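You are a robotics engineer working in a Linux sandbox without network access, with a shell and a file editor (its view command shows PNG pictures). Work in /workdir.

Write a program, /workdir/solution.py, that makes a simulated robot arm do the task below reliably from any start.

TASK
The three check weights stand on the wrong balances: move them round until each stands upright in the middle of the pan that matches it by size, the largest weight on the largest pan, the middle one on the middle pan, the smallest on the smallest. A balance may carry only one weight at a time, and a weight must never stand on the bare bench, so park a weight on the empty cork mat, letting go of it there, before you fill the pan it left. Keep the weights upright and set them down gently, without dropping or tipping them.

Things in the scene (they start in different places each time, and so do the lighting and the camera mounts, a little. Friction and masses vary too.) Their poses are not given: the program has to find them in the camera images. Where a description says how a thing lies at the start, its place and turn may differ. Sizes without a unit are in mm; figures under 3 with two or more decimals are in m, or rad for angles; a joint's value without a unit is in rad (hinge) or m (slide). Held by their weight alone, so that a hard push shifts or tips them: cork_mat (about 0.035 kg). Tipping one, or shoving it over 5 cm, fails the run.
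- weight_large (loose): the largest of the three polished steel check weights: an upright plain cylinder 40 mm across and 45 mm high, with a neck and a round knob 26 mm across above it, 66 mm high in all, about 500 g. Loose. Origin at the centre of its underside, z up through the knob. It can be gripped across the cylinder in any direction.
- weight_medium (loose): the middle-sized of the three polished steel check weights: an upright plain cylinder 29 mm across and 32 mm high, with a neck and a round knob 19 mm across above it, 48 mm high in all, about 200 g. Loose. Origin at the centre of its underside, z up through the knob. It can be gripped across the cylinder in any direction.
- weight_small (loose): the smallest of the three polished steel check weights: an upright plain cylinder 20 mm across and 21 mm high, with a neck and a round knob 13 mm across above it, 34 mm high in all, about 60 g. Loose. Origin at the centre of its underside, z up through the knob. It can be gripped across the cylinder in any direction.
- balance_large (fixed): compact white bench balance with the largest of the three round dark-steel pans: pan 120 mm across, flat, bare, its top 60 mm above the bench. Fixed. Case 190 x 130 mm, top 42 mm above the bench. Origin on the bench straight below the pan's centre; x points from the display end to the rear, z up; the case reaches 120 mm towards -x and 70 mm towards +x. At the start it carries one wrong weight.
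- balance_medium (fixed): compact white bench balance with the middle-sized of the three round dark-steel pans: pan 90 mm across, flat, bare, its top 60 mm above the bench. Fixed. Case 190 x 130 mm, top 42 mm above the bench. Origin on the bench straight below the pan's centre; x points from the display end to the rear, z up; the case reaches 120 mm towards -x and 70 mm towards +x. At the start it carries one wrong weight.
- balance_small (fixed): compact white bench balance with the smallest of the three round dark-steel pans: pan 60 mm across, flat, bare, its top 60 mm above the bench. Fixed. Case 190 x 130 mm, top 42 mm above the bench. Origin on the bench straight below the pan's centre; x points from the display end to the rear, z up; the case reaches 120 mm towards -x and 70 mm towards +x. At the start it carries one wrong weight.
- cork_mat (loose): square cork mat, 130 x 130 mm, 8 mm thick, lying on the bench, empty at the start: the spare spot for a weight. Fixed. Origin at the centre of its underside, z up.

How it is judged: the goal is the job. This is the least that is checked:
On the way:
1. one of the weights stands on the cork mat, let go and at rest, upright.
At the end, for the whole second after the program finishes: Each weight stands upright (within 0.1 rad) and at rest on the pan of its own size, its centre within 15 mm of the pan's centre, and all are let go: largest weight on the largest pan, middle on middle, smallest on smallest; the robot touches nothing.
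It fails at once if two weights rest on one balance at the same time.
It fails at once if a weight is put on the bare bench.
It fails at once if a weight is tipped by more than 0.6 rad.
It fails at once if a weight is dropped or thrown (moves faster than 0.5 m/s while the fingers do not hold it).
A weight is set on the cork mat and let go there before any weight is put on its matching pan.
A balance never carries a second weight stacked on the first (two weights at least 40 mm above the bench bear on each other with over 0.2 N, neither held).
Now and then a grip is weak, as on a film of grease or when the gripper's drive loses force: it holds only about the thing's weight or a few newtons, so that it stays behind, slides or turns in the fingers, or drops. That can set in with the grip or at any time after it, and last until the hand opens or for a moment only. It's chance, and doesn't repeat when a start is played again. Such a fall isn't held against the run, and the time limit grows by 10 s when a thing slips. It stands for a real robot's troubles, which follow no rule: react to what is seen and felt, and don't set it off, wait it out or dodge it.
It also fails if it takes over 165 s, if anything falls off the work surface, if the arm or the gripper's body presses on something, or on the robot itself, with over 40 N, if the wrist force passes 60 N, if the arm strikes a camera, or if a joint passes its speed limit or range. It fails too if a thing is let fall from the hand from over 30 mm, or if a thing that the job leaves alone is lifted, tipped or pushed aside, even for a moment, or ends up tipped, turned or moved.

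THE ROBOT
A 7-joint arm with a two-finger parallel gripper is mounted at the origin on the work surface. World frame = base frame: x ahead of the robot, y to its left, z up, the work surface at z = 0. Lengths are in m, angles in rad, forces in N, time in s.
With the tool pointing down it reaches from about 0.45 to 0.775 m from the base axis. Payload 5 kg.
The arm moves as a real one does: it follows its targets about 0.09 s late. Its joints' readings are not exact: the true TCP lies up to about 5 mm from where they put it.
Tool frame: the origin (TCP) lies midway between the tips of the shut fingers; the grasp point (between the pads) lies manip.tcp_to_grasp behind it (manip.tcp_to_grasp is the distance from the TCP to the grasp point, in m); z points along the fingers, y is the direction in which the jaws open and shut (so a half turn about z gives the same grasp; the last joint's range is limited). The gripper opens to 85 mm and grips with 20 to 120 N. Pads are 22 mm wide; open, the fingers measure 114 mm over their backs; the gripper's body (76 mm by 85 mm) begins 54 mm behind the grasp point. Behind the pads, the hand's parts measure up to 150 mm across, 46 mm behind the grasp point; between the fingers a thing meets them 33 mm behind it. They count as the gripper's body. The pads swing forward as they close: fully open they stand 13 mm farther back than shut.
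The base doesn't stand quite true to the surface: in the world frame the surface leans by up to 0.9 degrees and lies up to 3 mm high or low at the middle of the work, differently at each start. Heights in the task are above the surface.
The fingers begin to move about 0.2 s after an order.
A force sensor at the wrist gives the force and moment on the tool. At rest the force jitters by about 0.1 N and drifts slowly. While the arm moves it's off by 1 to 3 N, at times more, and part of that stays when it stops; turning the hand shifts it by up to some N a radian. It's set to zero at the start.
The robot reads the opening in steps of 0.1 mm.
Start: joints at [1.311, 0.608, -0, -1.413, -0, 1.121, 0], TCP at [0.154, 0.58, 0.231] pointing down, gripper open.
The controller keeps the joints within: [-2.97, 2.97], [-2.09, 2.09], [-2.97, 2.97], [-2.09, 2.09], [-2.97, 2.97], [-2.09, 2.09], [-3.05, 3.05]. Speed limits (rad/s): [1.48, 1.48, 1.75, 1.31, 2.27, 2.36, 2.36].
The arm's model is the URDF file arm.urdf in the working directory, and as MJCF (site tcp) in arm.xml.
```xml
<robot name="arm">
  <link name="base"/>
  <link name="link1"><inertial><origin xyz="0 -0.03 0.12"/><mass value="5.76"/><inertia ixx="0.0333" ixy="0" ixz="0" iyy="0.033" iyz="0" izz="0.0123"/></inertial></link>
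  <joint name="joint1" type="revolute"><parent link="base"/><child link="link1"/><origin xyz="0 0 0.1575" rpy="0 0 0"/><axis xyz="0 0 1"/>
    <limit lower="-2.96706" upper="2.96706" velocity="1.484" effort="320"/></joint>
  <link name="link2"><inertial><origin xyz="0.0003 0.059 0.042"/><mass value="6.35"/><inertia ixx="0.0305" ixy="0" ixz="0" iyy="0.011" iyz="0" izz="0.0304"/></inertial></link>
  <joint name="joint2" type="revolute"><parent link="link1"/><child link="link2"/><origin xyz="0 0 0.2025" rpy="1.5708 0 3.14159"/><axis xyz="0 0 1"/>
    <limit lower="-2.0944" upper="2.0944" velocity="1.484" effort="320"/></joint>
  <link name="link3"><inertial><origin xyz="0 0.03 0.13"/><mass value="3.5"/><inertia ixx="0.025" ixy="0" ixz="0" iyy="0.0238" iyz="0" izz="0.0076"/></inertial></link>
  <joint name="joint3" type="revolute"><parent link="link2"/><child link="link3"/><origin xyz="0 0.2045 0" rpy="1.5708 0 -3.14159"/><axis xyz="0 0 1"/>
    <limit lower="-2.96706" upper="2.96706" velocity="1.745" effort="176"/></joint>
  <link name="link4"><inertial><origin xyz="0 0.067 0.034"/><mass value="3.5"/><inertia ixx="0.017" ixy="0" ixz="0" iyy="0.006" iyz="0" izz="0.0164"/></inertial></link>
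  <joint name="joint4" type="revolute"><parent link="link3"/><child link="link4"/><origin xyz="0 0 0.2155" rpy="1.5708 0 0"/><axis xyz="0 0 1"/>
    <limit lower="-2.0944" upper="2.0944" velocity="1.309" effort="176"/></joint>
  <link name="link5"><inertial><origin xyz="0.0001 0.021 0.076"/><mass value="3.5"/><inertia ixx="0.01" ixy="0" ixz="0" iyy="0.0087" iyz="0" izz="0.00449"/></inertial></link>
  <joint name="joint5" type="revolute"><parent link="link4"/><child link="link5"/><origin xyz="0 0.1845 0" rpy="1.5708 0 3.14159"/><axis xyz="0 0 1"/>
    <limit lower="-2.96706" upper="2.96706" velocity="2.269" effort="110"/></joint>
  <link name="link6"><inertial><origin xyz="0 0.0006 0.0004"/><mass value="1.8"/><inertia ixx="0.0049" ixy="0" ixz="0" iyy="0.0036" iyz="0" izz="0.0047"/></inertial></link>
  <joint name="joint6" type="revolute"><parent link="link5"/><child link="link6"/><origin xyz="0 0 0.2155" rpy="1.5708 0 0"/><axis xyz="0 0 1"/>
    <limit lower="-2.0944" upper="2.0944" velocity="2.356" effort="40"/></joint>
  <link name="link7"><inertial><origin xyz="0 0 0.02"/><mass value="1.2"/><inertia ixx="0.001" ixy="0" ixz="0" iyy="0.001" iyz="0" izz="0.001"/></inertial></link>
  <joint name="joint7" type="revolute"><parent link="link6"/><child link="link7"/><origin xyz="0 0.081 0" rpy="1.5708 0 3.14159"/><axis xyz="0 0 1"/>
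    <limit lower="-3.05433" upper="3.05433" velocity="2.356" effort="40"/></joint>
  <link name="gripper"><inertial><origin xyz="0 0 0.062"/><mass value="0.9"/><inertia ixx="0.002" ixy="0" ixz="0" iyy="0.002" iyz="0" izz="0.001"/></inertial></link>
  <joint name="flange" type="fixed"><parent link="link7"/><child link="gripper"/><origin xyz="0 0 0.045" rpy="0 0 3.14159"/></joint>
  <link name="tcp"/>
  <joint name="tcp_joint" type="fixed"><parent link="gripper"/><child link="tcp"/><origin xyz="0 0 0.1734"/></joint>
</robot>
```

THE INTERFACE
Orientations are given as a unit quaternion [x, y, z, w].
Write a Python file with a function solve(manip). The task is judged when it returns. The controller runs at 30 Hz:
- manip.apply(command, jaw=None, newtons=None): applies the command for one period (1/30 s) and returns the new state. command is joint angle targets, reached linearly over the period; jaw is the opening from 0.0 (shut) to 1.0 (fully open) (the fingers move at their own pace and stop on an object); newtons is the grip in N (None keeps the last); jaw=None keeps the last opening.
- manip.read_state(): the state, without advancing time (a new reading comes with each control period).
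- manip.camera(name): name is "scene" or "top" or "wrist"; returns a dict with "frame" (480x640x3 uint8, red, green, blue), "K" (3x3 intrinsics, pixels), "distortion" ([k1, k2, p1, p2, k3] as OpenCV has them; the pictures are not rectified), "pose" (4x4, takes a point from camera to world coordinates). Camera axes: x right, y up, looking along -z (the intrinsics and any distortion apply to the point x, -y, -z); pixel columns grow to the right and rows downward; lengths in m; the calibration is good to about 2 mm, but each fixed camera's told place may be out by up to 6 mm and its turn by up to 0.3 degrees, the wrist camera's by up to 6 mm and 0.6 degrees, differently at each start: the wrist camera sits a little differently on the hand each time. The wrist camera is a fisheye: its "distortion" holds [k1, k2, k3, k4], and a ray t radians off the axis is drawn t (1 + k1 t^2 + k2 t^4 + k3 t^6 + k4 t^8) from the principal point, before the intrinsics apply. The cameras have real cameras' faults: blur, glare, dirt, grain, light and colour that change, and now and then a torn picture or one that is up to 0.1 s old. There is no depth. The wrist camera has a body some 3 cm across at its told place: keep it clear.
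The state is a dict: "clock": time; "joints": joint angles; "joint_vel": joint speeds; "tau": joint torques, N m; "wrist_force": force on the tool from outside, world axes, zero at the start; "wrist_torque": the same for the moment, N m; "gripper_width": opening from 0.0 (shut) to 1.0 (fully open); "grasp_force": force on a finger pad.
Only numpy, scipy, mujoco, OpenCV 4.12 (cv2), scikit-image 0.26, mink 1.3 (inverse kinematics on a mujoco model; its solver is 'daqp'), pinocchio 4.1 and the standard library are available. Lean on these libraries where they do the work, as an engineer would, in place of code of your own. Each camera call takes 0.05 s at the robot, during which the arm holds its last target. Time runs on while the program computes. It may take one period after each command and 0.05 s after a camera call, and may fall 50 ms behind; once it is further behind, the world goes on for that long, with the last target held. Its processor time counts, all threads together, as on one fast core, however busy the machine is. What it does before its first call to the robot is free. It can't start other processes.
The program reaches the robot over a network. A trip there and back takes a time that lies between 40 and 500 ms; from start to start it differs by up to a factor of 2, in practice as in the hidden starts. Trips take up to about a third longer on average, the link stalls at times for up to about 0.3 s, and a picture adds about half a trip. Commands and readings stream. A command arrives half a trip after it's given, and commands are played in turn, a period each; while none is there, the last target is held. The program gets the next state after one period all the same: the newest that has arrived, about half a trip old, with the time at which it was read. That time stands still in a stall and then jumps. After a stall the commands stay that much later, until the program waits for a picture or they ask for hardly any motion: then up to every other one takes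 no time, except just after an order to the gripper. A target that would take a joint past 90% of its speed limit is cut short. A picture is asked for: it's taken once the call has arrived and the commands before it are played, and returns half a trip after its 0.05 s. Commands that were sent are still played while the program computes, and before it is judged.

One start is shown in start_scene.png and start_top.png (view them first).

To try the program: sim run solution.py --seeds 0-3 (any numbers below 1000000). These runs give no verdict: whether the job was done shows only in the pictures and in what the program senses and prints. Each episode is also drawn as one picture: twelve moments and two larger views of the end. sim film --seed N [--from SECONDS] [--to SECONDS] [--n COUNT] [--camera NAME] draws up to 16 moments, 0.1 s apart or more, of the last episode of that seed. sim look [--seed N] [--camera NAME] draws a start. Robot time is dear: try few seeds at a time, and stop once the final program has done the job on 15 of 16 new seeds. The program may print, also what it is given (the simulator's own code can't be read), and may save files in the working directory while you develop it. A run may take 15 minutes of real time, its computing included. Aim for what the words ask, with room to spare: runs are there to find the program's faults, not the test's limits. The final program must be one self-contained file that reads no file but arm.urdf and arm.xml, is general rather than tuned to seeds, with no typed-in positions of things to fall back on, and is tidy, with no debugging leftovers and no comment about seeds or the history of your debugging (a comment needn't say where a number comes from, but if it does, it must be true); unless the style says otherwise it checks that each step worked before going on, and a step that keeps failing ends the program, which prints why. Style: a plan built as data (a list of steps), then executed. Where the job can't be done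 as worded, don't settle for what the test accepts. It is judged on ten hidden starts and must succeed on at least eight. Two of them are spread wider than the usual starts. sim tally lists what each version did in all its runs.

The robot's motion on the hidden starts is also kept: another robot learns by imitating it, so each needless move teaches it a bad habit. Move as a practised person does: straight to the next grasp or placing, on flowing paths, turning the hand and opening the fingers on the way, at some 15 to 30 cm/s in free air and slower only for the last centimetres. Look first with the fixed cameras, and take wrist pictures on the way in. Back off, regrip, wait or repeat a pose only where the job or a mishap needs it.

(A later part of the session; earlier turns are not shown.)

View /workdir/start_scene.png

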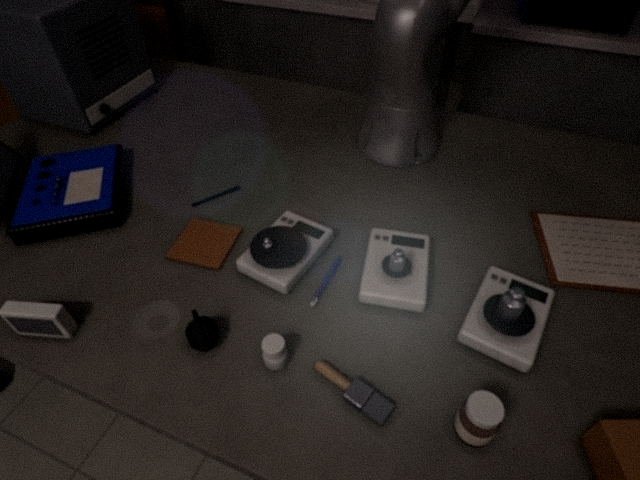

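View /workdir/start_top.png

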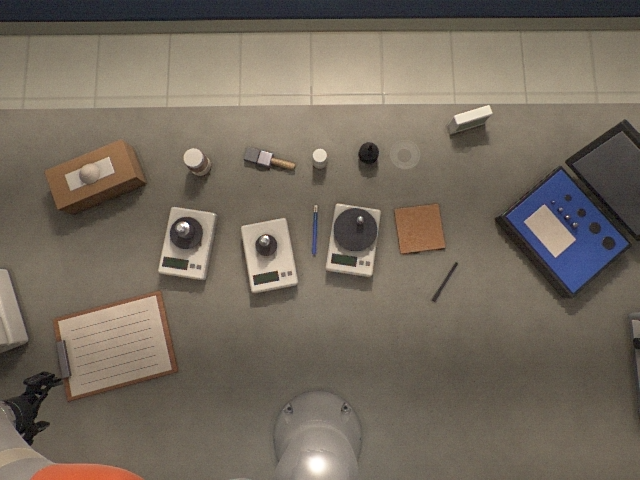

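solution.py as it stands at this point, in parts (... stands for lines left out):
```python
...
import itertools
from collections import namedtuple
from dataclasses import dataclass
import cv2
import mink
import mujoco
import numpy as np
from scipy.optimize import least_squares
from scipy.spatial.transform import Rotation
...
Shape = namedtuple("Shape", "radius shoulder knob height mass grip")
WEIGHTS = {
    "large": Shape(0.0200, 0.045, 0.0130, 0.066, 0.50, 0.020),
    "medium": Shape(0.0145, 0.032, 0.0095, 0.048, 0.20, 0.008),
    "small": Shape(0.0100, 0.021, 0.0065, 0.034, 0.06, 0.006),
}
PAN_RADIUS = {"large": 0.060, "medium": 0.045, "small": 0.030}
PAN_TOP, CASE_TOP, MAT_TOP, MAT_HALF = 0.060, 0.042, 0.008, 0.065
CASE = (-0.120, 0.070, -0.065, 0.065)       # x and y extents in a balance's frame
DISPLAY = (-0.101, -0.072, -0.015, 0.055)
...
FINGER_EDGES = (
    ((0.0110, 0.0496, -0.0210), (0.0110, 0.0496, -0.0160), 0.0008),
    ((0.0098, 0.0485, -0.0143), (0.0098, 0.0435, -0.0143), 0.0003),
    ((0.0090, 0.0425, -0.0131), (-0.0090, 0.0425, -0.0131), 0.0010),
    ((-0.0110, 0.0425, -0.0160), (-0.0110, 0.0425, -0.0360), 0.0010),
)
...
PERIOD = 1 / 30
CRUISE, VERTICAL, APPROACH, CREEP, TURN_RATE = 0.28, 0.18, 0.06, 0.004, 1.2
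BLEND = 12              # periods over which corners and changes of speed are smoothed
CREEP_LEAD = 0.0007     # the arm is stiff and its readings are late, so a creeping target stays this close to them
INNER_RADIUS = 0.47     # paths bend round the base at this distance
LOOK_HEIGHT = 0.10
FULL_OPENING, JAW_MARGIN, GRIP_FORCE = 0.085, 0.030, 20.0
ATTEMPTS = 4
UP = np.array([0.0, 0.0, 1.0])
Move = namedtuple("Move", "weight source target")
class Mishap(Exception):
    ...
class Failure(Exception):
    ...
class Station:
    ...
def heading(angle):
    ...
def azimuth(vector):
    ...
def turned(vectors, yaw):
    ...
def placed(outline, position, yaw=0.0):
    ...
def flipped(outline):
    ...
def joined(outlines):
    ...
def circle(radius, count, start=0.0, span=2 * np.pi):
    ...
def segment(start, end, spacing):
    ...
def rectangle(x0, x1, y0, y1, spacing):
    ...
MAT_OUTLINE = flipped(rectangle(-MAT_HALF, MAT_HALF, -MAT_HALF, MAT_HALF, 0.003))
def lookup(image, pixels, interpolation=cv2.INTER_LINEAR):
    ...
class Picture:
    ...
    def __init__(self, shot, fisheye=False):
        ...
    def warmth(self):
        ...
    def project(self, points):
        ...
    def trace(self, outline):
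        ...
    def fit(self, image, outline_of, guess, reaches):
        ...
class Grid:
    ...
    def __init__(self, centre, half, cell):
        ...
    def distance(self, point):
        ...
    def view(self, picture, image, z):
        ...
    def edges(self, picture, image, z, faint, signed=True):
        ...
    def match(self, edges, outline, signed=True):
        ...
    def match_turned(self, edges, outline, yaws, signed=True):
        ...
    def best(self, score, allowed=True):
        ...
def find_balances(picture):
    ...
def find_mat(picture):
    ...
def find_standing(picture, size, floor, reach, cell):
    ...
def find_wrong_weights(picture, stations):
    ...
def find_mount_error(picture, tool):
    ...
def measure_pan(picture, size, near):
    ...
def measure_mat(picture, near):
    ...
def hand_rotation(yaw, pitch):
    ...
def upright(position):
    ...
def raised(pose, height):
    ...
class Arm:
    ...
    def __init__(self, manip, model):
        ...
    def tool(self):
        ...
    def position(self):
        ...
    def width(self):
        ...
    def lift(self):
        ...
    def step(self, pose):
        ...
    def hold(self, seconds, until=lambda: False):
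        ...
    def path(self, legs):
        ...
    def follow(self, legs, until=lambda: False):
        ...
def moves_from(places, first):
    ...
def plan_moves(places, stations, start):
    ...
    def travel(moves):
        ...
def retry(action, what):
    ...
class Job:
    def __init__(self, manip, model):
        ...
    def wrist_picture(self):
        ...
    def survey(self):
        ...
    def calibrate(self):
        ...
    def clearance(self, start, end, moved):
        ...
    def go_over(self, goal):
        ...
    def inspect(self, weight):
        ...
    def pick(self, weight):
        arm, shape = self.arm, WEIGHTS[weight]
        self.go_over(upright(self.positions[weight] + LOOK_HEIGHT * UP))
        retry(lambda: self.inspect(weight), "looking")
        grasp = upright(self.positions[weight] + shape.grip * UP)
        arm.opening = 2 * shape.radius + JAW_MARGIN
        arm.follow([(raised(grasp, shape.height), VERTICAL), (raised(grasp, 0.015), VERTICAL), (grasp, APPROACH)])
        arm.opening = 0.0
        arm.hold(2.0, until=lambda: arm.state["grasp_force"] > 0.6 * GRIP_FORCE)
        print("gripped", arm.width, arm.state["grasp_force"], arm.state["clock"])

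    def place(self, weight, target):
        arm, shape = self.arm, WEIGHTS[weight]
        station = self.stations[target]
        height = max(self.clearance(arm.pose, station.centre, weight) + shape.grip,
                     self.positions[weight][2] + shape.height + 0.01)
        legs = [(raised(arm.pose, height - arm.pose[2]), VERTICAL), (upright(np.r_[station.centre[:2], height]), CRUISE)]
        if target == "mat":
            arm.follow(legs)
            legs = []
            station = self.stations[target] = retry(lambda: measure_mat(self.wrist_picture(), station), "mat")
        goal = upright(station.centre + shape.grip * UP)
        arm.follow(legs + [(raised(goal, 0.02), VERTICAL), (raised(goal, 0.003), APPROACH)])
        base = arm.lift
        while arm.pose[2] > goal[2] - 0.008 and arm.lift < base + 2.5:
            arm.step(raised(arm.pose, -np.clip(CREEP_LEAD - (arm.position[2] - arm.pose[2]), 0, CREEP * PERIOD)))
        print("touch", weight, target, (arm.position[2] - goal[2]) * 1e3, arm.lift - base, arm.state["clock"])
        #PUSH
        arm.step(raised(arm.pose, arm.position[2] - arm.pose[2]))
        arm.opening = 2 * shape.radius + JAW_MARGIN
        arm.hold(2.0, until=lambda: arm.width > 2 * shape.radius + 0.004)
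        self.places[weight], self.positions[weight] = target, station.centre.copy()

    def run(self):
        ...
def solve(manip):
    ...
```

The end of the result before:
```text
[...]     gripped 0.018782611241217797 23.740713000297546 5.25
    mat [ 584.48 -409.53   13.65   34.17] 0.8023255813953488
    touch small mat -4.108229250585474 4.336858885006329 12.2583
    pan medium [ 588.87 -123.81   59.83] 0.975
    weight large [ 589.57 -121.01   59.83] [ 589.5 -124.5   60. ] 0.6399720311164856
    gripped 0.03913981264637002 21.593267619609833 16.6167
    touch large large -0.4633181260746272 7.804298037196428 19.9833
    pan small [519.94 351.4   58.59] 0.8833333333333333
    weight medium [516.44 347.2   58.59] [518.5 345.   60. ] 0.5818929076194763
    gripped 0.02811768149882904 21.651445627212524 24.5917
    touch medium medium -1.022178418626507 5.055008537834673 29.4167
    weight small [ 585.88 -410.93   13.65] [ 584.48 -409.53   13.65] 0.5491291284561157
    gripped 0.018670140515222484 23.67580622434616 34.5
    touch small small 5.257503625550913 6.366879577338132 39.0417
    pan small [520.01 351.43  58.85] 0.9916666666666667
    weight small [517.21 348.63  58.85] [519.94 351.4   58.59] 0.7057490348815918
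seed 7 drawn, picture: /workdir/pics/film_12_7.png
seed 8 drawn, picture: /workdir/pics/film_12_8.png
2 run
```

```bash
cd /workdir; cat > dev/plot.py <<'E'
import sys,pickle,cv2,numpy as np,mujoco
m=mujoco.MjModel.from_xml_path('arm.xml');d=mujoco.MjData(m)
def fk(q):
    d.qpos[:]=q;mujoco.mj_kinematics(m,d);return d.site_xpos[0].copy()
def load(f):
    o=pickle.load(open(f,'rb'));L=o['log']
    return o,dict(t=np.array([l[3]['clock'] for l in L]),cmd=np.array([fk(l[0]) for l in L]),p=np.array([fk(l[3]['joints']) for l in L]),F=np.array([l[3]['wrist_force'] for l in L]),M=np.array([l[3]['wrist_torque'] for l in L]),w=np.array([l[3]['gripper_width']*85 for l in L]),g=np.array([l[3]['grasp_force'] for l in L]),jaw=np.array([l[1]*85 for l in L]))
if __name__=='__main__':
    o,D=load(sys.argv[1]);t=D['t'];t0,t1=(float(sys.argv[2]),float(sys.argv[3])) if len(sys.argv)>2 else (0,t[-1])
    v=np.r_[0,np.linalg.norm(np.diff(D['cmd'],axis=0),axis=1)*30]
    rows=[('z',[D['cmd'][:,2]*1e3,D['p'][:,2]*1e3],0,200),('v',[v*100],0,40),('F',list(D['F'].T),-10,15),('Fz',[D['F'][:,2]],-10,60),('w',[D['w'],D['jaw']],0,90),('g',[D['g']],0,40)]
    W,H=1900,200;im=np.full((H*len(rows),W,3),255,np.uint8)
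    for i,(n,ys,a,b) in enumerate(rows):
        for k in range(6):
            y=int(i*H+H-10-(H-20)*k/5);cv2.line(im,(0,y),(W,y),(225,225,225));cv2.putText(im,'%s %g'%(n,a+(b-a)*k/5),(0,y),0,.4,(0,0,0))
        for s in range(int(t0),int(t1)+1):
            x=int((s-t0)/(t1-t0)*W);cv2.line(im,(x,i*H),(x,i*H+H),(235,235,235));cv2.putText(im,str(s),(x,i*H+H-1),0,.35,(0,0,0))
        for y,c in zip(ys,[(0,0,255),(0,160,0),(255,0,0)]):
            cv2.polylines(im,[np.c_[(t-t0)/(t1-t0)*W,i*H+H-10-(H-20)*(np.clip(y,a,b)-a)/(b-a)].astype(np.int32)],False,c)
    cv2.imwrite('dev/o.png',im)
E
python3 dev/plot.py dev/data/r_18572_21521.pkl
python3 - <<'E'
import sys;sys.path.insert(0,'dev')
from plot import *
np.set_printoptions(precision=2,suppress=True)
for f,ts in (('21520',(17.48,26.18,36.38)),('21521',(19.98,29.4,39.04))):
  o,D=load(f'dev/data/r_18572_{f}.pkl')
  for t in ts:
    i=np.searchsorted(D['t'],t); z0=D['p'][i,2]
    print(t,' '.join('%.2f/%.2f:%.0f'%((D['cmd'][k,2]-z0)*1e3,(D['p'][k,2]-z0)*1e3,D['F'][k,2]) for k in range(i-4,i+46,3)))
E
```

View /workdir/dev/o.png

View /workdir/pics/film_12_8.png

```text
17.48 -0.09/0.50:-4 -0.46/0.12:-4 -0.72/-0.08:8 -0.93/-0.17:17 -1.14/-0.22:23 -1.35/-0.28:28 -1.56/-0.33:34 -1.56/-0.39:40 -1.56/-0.42:43 -1.56/-0.42:43 -1.56/-0.41:43 -0.41/-0.41:43 -0.41/-0.15:15 -0.41/-0.12:11 -0.41/-0.32:-0 0.55/-0.41:-0 6.92/-0.32:-0
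26.18 -0.13/0.44:-2 -0.46/0.10:-2 -0.73/-0.09:9 -0.94/-0.21:19 -1.15/-0.28:26 -1.36/-0.34:32 -1.50/-0.41:39 -1.50/-0.47:46 -1.50/-0.48:48 -1.50/-0.48:48 -0.48/-0.48:48 -0.48/-0.47:46 -0.48/-0.17:16 -0.48/-0.16:14 -0.43/-0.44:-0 1.76/-0.48:0 10.76/-0.14:-1
36.38 -0.23/0.34:-0 -0.52/0.05:1 -0.79/-0.11:7 -1.00/-0.20:12 -1.21/-0.27:17 -1.42/-0.34:21 -1.63/-0.40:26 -1.84/-0.46:30 -2.05/-0.52:35 -2.12/-0.59:40 -2.12/-0.64:43 -2.12/-0.65:44 -2.12/-0.64:43 -0.64/-0.64:43 -0.64/-0.41:26 -0.64/-0.19:11 -0.64/-0.31:-0
19.98 -0.12/0.48:-5 -0.46/0.11:-5 -0.73/-0.07:8 -0.94/-0.17:20 -1.15/-0.24:27 -1.36/-0.29:33 -1.36/-0.35:40 -1.36/-0.43:43 -1.36/-0.43:43 -1.36/-0.43:43 -0.43/-0.42:43 -0.43/-0.21:16 -0.43/-0.16:10 -0.43/-0.34:0 0.54/-0.42:-0 6.91/-0.36:-0 20.88/1.24:-1
29.4 -0.19/0.43:-2 -0.51/0.08:-2 -0.76/-0.07:8 -0.97/-0.16:15 -1.18/-0.22:21 -1.39/-0.27:26 -1.60/-0.33:31 -1.81/-0.38:36 -1.81/-0.44:42 -1.81/-0.46:45 -1.81/-0.47:45 -1.81/-0.47:45 -0.47/-0.46:45 -0.47/-0.19:17 -0.47/-0.10:8 -0.47/-0.34:-0 0.50/-0.46:-0
39.04 -1.97/4.01:-1 -2.26/0.28:39 -2.40/-0.47:45 -2.61/-0.60:52 -2.82/-0.82:48 -3.03/-0.90:54 -3.24/-1.15:51 -3.45/-1.21:56 -3.66/-1.46:53 -3.87/-1.53:51 -4.08/-1.53:51 -4.29/-1.81:57 -4.36/-1.90:42 -4.36/-2.24:46 -4.36/-2.38:54 -4.36/-2.38:54 -2.38/-2.38:54
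```

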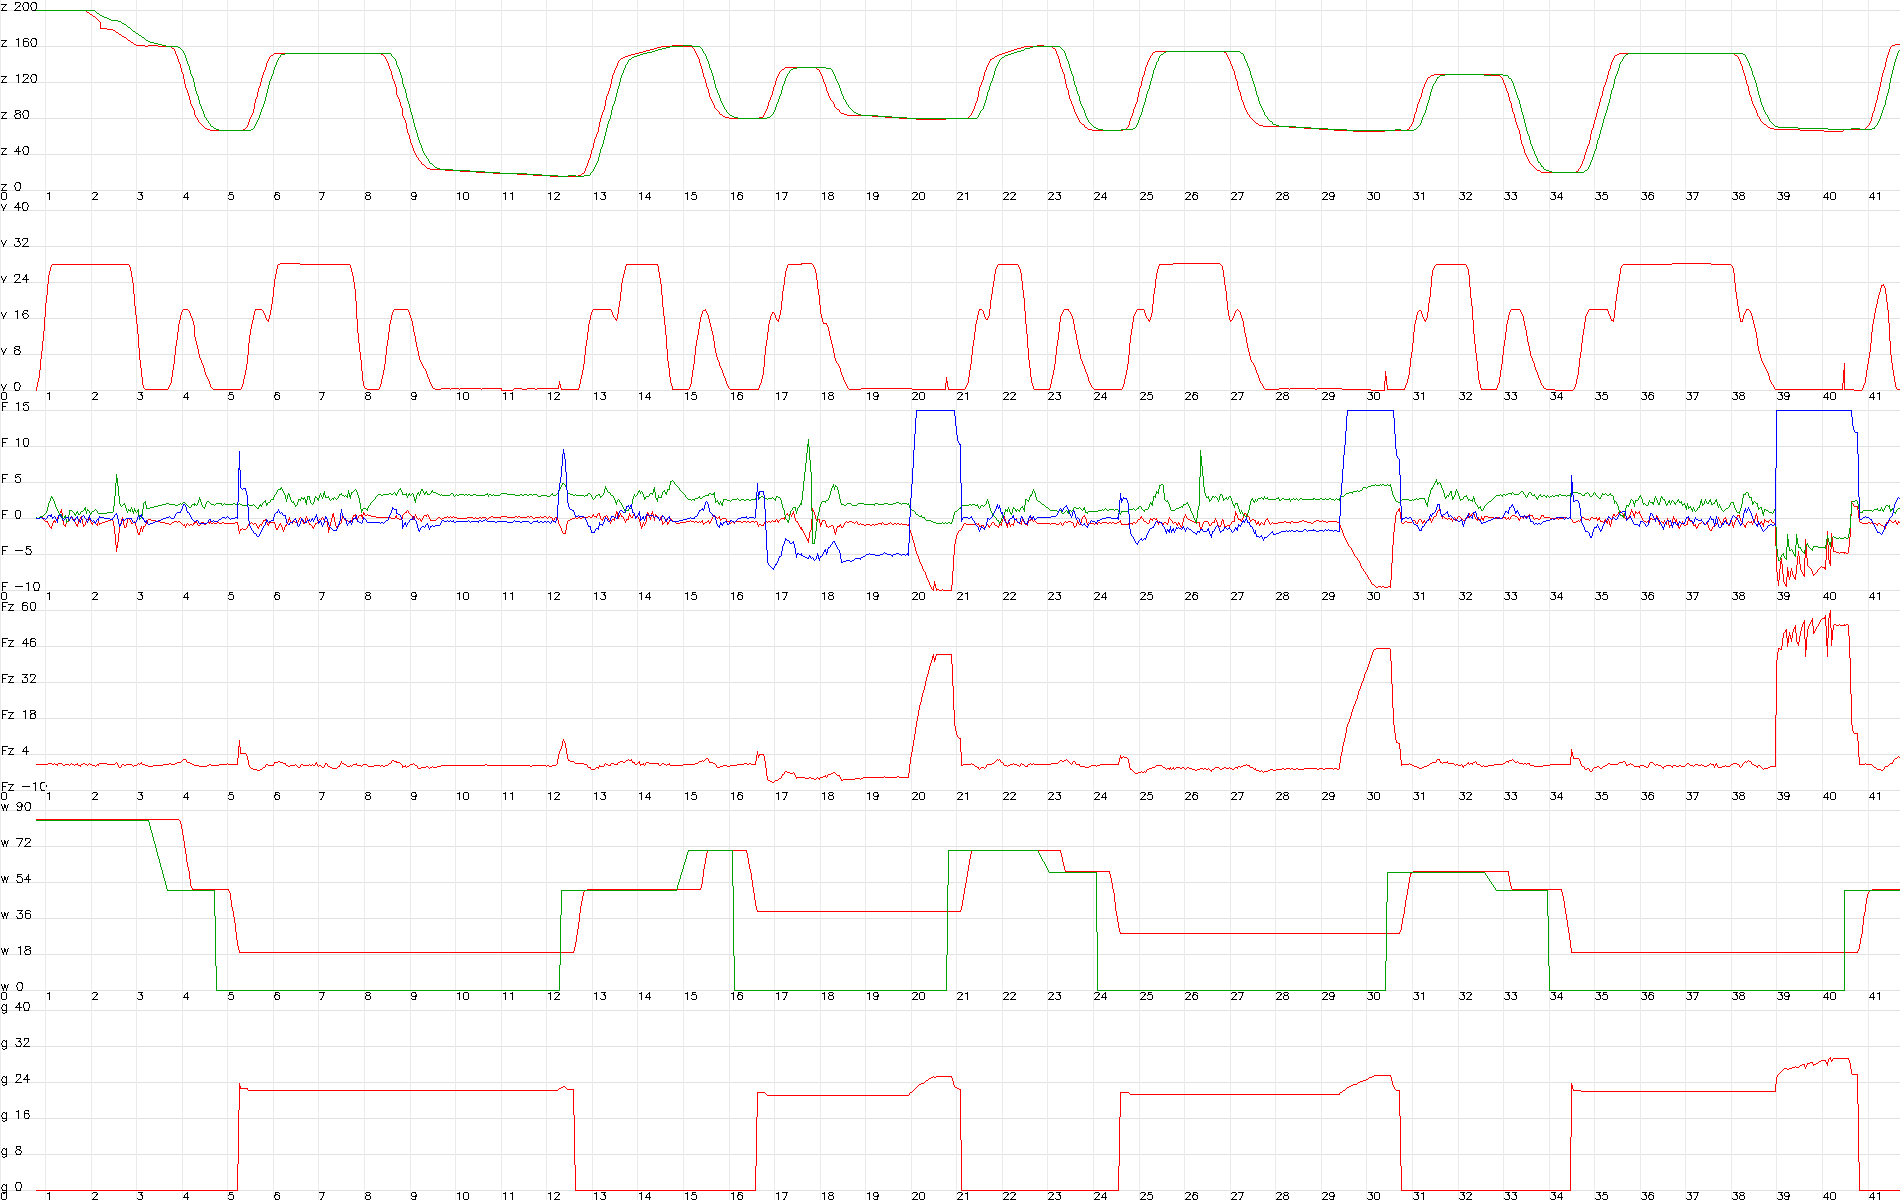

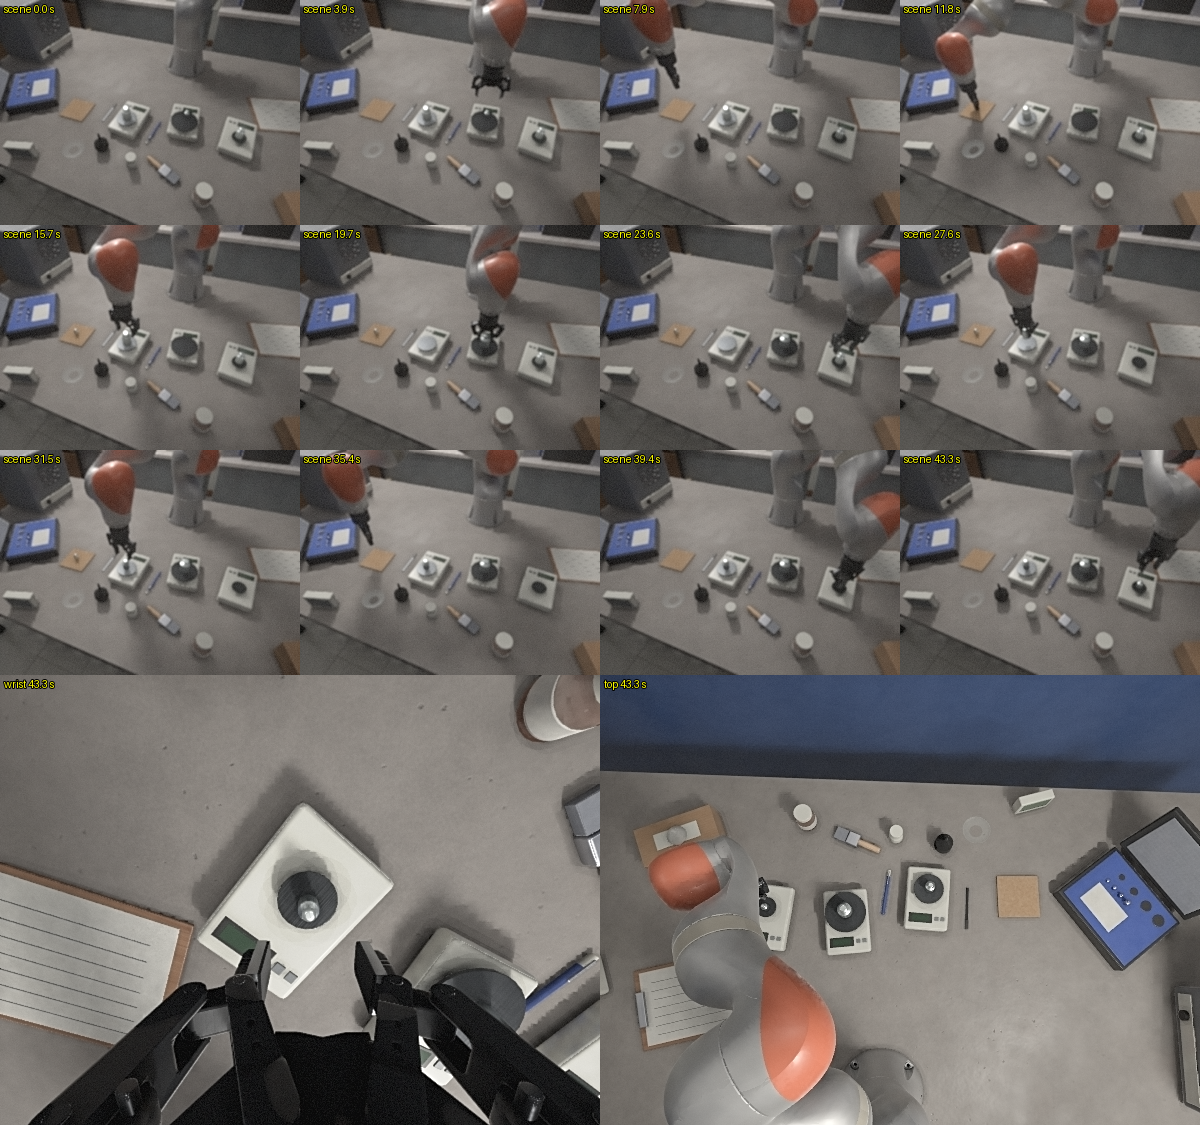

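```bash
cd /workdir; python3 - <<'E'
import sys;sys.path.insert(0,'dev')
from plot import *
np.set_printoptions(precision=3,suppress=True,linewidth=150)
rows=[]
for f in ('21520','21521'):
  o,D=load(f'dev/data/r_18572_{f}.pkl')
  rows.append(np.hstack([cv2.resize(o['shots'][k][1]['frame'][70:410,190:490,::-1],None,fx=2.6,fy=2.6,interpolation=cv2.INTER_CUBIC) for k in (3,6)]))
  i=np.searchsorted(D['t'],5.6);print(D['g'][i:i+100:3], D['M'][i+100:i+110])
cv2.imwrite('dev/o.png',np.vstack(rows))
E
```

View /workdir/dev/o.png

```text
[22.208 22.211 22.215 22.214 22.213 22.214 22.213 22.212 22.212 22.212 22.212 22.211 22.212 22.212 22.21  22.21  22.21  22.212 22.212 22.213 22.213
 22.212 22.212 22.212 22.212 22.211 22.212 22.212 22.212 22.212 22.211 22.211 22.211 22.212] [[-0.02  -0.002  0.001]
 [-0.022 -0.006 -0.022]
 [-0.014 -0.007 -0.003]
 [-0.005 -0.009  0.   ]
 [-0.019  0.007 -0.002]
 [-0.018 -0.006  0.018]
 [-0.021 -0.    -0.004]
 [-0.025 -0.002 -0.006]
 [-0.01  -0.02  -0.002]
 [-0.029 -0.025 -0.016]]
[22.155 22.154 22.155 22.155 22.156 22.156 22.156 22.155 22.154 22.151 22.148 22.143 22.137 22.129 22.121 22.115 22.112 22.112 22.112 22.112 22.111
 22.112 22.112 22.112 22.112 22.112 22.112 22.112 22.113 22.113 22.112 22.112 22.112 22.111] [[-0.022 -0.007 -0.022]
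 [-0.018 -0.001 -0.019]
 [-0.029  0.004 -0.021]
 [-0.002 -0.012 -0.026]
 [-0.02  -0.017 -0.03 ]
 [ 0.001 -0.002 -0.016]
 [ 0.001 -0.008 -0.02 ]
 [ 0.001  0.001 -0.022]
 [-0.003 -0.016 -0.022]
 [-0.01  -0.008 -0.009]]
```

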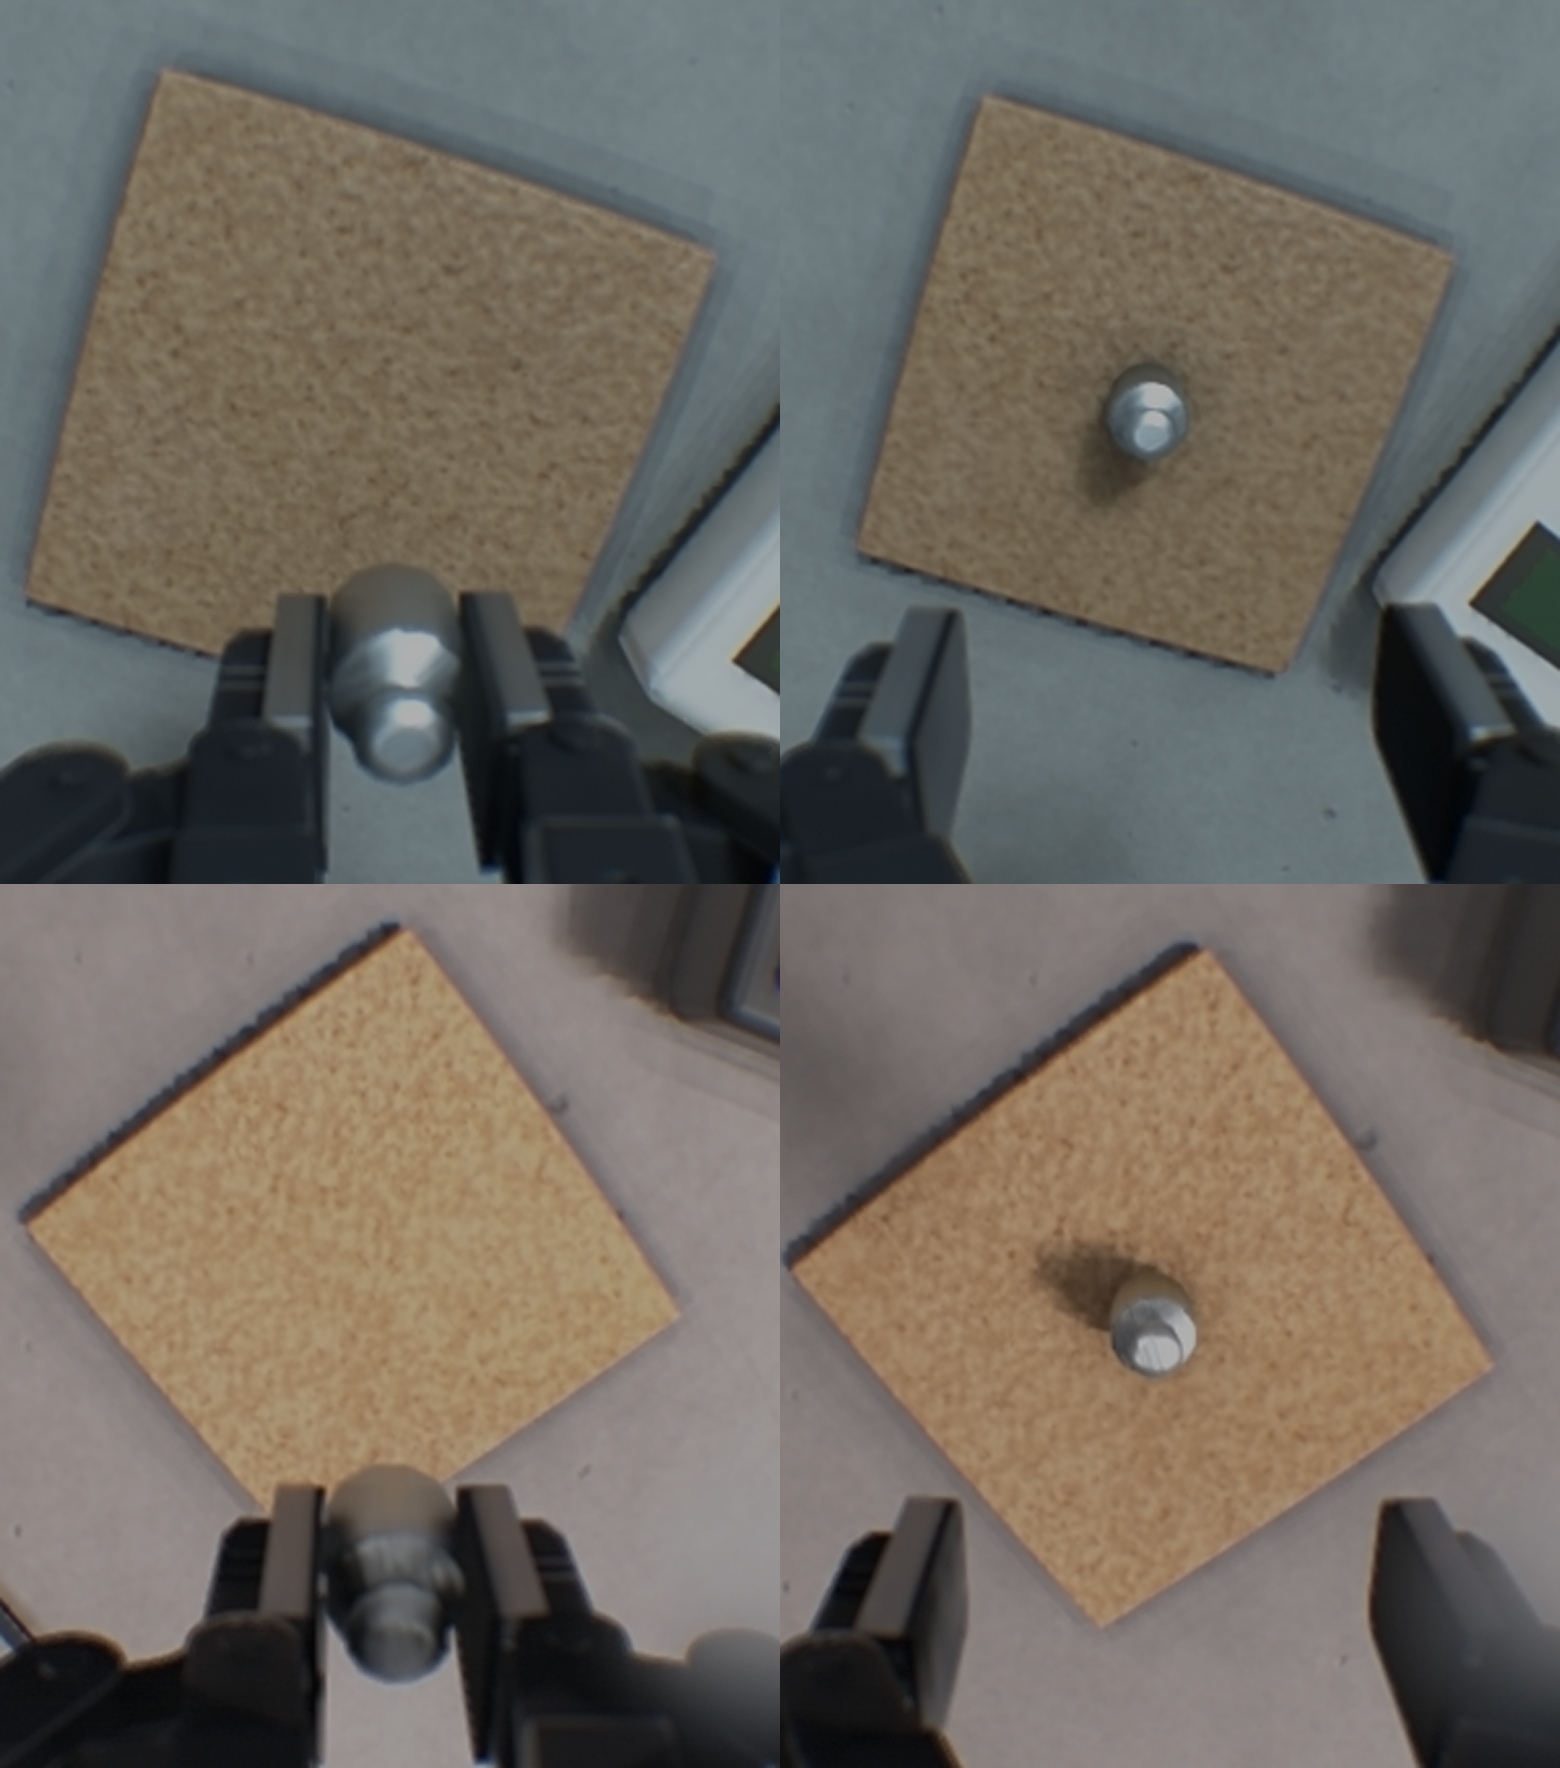

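```bash
cd /workdir; python3 - <<'E'
s=open('solution.py').read()
s=s.replace("        #PUSH\n","        station.centre[2] = arm.position[2] - shape.grip if target == 'mat' else station.centre[2]\n")
s=s.replace("""        arm.opening = 0.0
""","""        arm.opening = 0.0
        self.wrist_picture()
""")
s=s.replace("""        if target == "mat":
            arm.follow(legs)
            legs = []
            station = self.stations[target] = retry(lambda: measure_mat(self.wrist_picture(), station), "mat")
""","""        arm.follow(legs + [(upright(station.centre + (shape.grip + 0.045) * UP), VERTICAL)])
        legs = []
        picture = self.wrist_picture()
        if arm.width < 2 * shape.radius - 0.003:
            arm.hold(1.0); self.manip.camera("top")
            raise Failure("LOST")
        if target == "mat":
            station = self.stations[target] = measure_mat(picture, station)
""")
open('dev/v1.py','w').write(s+open('dev/wrap_tail.py').read())
E
sim run dev/v1.py --seeds 9-16 | tee dev/v1.log | grep -v "^    pan\|Move("
```

```text
seed 9: ran (39.91 s, 0.45 s of it while the program computed)
  peaks (forces smoothed over 0.04 s; joint_speed as a share of its limit): {'wrist_N': 13.07, 'joint_speed': 0.48}
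  printed:
    dev/data/r_18707_23809.pkl
    weight medium [511.08 377.31  57.51] [517.  378.5  60. ] 0.6324453353881836
    gripped 0.02811768149882904 21.33233606815338 4.4
    mat [579.06  51.63  10.56 152.75] 0.7151162790697675
    touch medium mat -4.248732736631538 4.444441297268971 9.7833
    weight small [ 564.4  -350.03   62.54] [ 568. -346.   60.] 0.6870056390762329
    gripped 0.018782611241217797 22.514134347438812 14.5667
    touch small small 1.6626673954592968 3.147952083504734 19.8833
    weight large [ 569.43 -103.36   60.22] [ 575.  -101.5   60. ] 0.629591703414917
    gripped 0.03913981264637002 21.652027666568756 24.6
    touch large large -0.16036042947897844 5.7011802429003815 28.325
    weight medium [580.46  51.63   6.31] [579.06  51.63   6.31] 0.5501722097396851
    gripped 0.02811768149882904 21.8474543094635 33.05
    touch medium medium -0.7717655857529954 6.573046446834438 37.05
    weight medium [ 574.05 -107.62   59.67] [ 575.03 -107.56   60.22] 0.6077358722686768
seed 10: ran (40.91 s, 0.47 s of it while the program computed)
  peaks (forces smoothed over 0.04 s; joint_speed as a share of its limit): {'wrist_N': 29.44, 'joint_speed': 0.54}
  printed:
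    dev/data/r_18707_23812.pkl
    weight small [ 527.7  -143.16   61.95] [ 524.5 -143.5   60. ] 0.7163909673690796
    gripped 0.018782611241217797 22.58607566356659 5.9917
    mat [504.78 457.94   9.8  -14.92] 0.5697674418604651
    touch small mat 4.096528303575868 5.998751581081102 10.5667
    weight large [543.77 130.8   62.4 ] [544. 129.  60.] 0.6967403292655945
    gripped 0.03913981264637002 21.77693009376526 15.0167
    touch large large -0.8671904714535328 5.189422152870655 18.875
    weight medium [ 595.13 -361.02   58.84] [ 592.5 -360.5   60. ] 0.6892387270927429
    gripped 0.02811768149882904 21.930112838745117 22.6583
    touch medium medium -0.8952248335456353 7.06457349041445 27.95
    weight small [504.08 457.94  13.89] [504.78 457.94  13.89] 0.6416674256324768
    gripped 0.018782611241217797 22.984240651130676 32.1333
    touch small small 1.7151769686800238 3.658060161058968 38.1333
    weight small [ 598.6  -368.02   59.03] [ 597.93 -368.72   58.84] 0.7582429647445679
seed 11: ran (40.08 s, 0.48 s of it while the program computed)
  peaks (forces smoothed over 0.04 s; joint_speed as a share of its limit): {'wrist_N': 17.68, 'joint_speed': 0.5}
  printed:
    dev/data/r_18707_23816.pkl
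    weight medium [ 515.6  -107.81   56.93] [ 508.  -107.5   60. ] 0.6377827525138855
    gripped 0.02811768149882904 22.027283012866974 5.875
    mat [ 522.85  310.53    5.4  1339.89] 0.6918604651162791
    touch medium mat -2.0226159077296417 4.646272950913698 11.2083
    weight small [592.67 116.55  57.42] [583. 116.  60.] 0.6561393141746521
    gripped 0.018782611241217797 22.727458477020264 15.2167
    touch small small 0.7613827161853381 7.546531816038639 18.7167
    weight large [ 517.31 -360.32   58.97] [ 511. -358.   60.] 0.709578275680542
    gripped 0.03913981264637002 21.81248813867569 22.6417
    touch large large -0.29050307538591724 5.853846416348341 27.275
    weight medium [522.85 309.13   3.38] [522.85 310.53   3.38] 0.5159841179847717
    gripped 0.02811768149882904 22.98354148864746 31.2333
    touch medium medium 0.008172523834976131 6.590658616842312 37.175
    weight medium [ 513.23 -362.37   59.1 ] [ 513.11 -361.02   58.97] 0.6963663697242737
seed 12: ran (37.03 s, 0.35 s of it while the program computed)
  peaks (forces smoothed over 0.04 s; joint_speed as a share of its limit): {'wrist_N': 15.87, 'joint_speed': 0.38}
  printed:
    dev/data/r_18707_23814.pkl
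    weight medium [515.59 360.21  58.  ] [516.5 358.   60. ] 0.730985164642334
    gripped 0.02811768149882904 22.04055815935135 4.6667
    mat [532.41 -55.77  12.51 305.28] 0.6976744186046512
    touch medium mat -3.8935155465226954 5.564756359114341 10.5417
    weight small [603.   159.03  61.  ] [603.5 159.5  60. ] 0.6833915710449219
    gripped 0.018782611241217797 22.782867550849915 14.6167
    touch small small 0.7878511374989766 3.715151806787906 18.05
    weight large [ 519.42 -349.67   63.8 ] [ 519.5 -348.    60. ] 0.7724965214729309
    gripped 0.03913981264637002 21.124722361564636 23.5667
    touch large large 0.18157864517666378 3.005605363207414 28.0833
    weight medium [533.81 -55.07   8.62] [532.41 -55.77   8.62] 0.585981011390686
    gripped 0.02811768149882904 22.75090366601944 32.1167
    Stopped: LOST
seed 13: ran (41.68 s, 0.43 s of it while the program computed)
  peaks (forces smoothed over 0.04 s; joint_speed as a share of its limit): {'wrist_N': 17.37, 'joint_speed': 0.56}
  printed:
    dev/data/r_18752_26753.pkl
    weight large [ 514.48 -108.82   60.64] [ 518.  -105.5   60. ] 0.6679826378822327
    gripped 0.03913981264637002 22.00182169675827 5.8667
    mat [ 517.89  397.87   12.94 1304.26] 0.6802325581395349
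    touch large mat -1.2872746994970485 2.629414908478687 11.4667
    weight medium [600.31 135.68  60.78] [603.5 140.5  60. ] 0.6276116371154785
    gripped 0.02811768149882904 21.824095845222473 15.7583
    touch medium medium -0.4433715033372726 4.1240058039535095 19.9083
    weight small [ 566.27 -363.55   60.08] [ 569. -361.   60.] 0.7022841572761536
    gripped 0.018782611241217797 22.474209666252136 24.275
    touch small small 1.725818512928981 9.990897012996918 28.7833
    weight large [518.59 397.87  11.65] [517.89 397.87  11.65] 0.5966231822967529
    gripped 0.03913981264637002 21.393453776836395 32.725
    touch large large 0.4816748714514124 3.82422678489499 38.6
    weight large [ 588.51 -350.83   59.83] [ 589.37 -350.95   60.08] 0.6718118190765381
seed 14: ran (41.68 s, 0.37 s of it while the program computed)
  peaks (forces smoothed over 0.04 s; joint_speed as a share of its limit): {'wrist_N': 14.79, 'joint_speed': 0.51}
  printed:
    dev/data/r_18756_27014.pkl
    weight small [ 592.54 -116.32   60.5 ] [ 591.5 -112.    60. ] 0.6731691956520081
    gripped 0.018895081967213116 22.748959064483643 5.925
    mat [582.38 358.79   7.95  36.46] 0.7267441860465116
    touch small mat -1.7602513128033883 4.968216634850545 11.8083
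    weight large [553.79 120.38  58.86] [551. 125.  60.] 0.718520998954773
    gripped 0.03913981264637002 21.844672858715057 15.9667
    touch large large 0.004305366657381127 8.660885610254285 19.675
    weight medium [ 584.31 -365.45   62.76] [ 583.5 -359.5   60. ] 0.6332536935806274
    gripped 0.02811768149882904 21.99412912130356 23.5333
    touch medium medium 0.28128111559512503 5.658226285917473 28.5083
    weight small [582.38 360.19   6.19] [582.38 358.79   6.19] 0.5586531162261963
    gripped 0.018782611241217797 23.188497126102448 32.4833
    touch small small -0.24104556996430715 3.1650611835164426 38.85
    weight small [ 584.96 -364.02   62.67] [ 585.01 -364.05   62.76] 0.6489524841308594
seed 15: ran (40.23 s, 0.52 s of it while the program computed)
  peaks (forces smoothed over 0.04 s; joint_speed as a share of its limit): {'wrist_N': 13.75, 'joint_speed': 0.47}
  printed:
    dev/data/r_18757_27017.pkl
    weight medium [542.95 141.45  58.72] [542.5 142.5  60. ] 0.5733968019485474
    gripped 0.02811768149882904 21.799043118953705 5.1
    mat [485.1  317.1   11.32  47.81] 0.7034883720930233
    touch medium mat -2.6294692192995255 5.725793353057975 9.7667
    weight small [ 555.15 -154.72   57.24] [ 553.5 -154.5   60. ] 0.6639739274978638
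    gripped 0.018782611241217797 22.653437554836273 14.675
    touch small small 1.8271365574322462 4.439379447590738 17.9583
    weight large [ 566.03 -353.93   55.01] [ 567.  -349.5   60. ] 0.6140387654304504
    gripped 0.03913981264637002 21.61309450864792 22.7333
    touch large large 0.03350132047648391 3.307529373596956 26.35
    weight medium [485.1  317.8    8.69] [485.1  317.1    8.69] 0.5723839998245239
    gripped 0.02811768149882904 22.576508224010468 31.2
    touch medium medium -0.9117447297294634 3.787948863676667 37.3167
    weight medium [ 570.89 -350.52   54.97] [ 570.23 -350.43   55.01] 0.6416269540786743
seed 16: stopped at 33.76 s: the force at the wrist passed 60 N (33.76 s, 0.38 s of it while the program computed)
  peaks (forces smoothed over 0.04 s; joint_speed as a share of its limit): {'wrist_N': 62.17, 'joint_speed': 0.49}
  printed:
    dev/data/r_18761_27433.pkl
    weight large [514.55 362.71  60.64] [513.5 358.5  60. ] 0.6693794131278992
    gripped 0.03913981264637002 20.76609045267105 4.35
    mat [ 604.95 -170.67   13.41    8.41] 0.6802325581395349
    touch large mat -1.5431821982508573 5.878329537092536 9.6917
    weight medium [ 557.73 -362.13   64.38] [ 554.  -369.5   60. ] 0.6805098652839661
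    gripped 0.02811768149882904 21.060428023338318 13.5333
    touch medium medium -0.65218419918317 2.7609798327597783 19.1083
    weight small [490.18 129.08  62.  ] [484.  119.5  60. ] 0.7511532306671143
    gripped 0.018782611241217797 22.707104086875916 22.9917
    touch small small 1.4749914732879177 4.389273241454442 27.1417
    weight large [ 604.95 -170.67   11.87] [ 604.95 -170.67   11.87] 0.624830424785614
    gripped 0.03913981264637002 21.85198813676834 30.675
seed 9 drawn, picture: /workdir/pics/film_20_9.png
seed 10 drawn, picture: /workdir/pics/film_20_10.png
seed 11 drawn, picture: /workdir/pics/film_20_11.png
seed 12 drawn, picture: /workdir/pics/film_20_12.png
seed 13 drawn, picture: /workdir/pics/film_20_13.png
seed 14 drawn, picture: /workdir/pics/film_20_14.png
seed 15 drawn, picture: /workdir/pics/film_20_15.png
seed 16 drawn, picture: /workdir/pics/film_20_16.png
8 run
```

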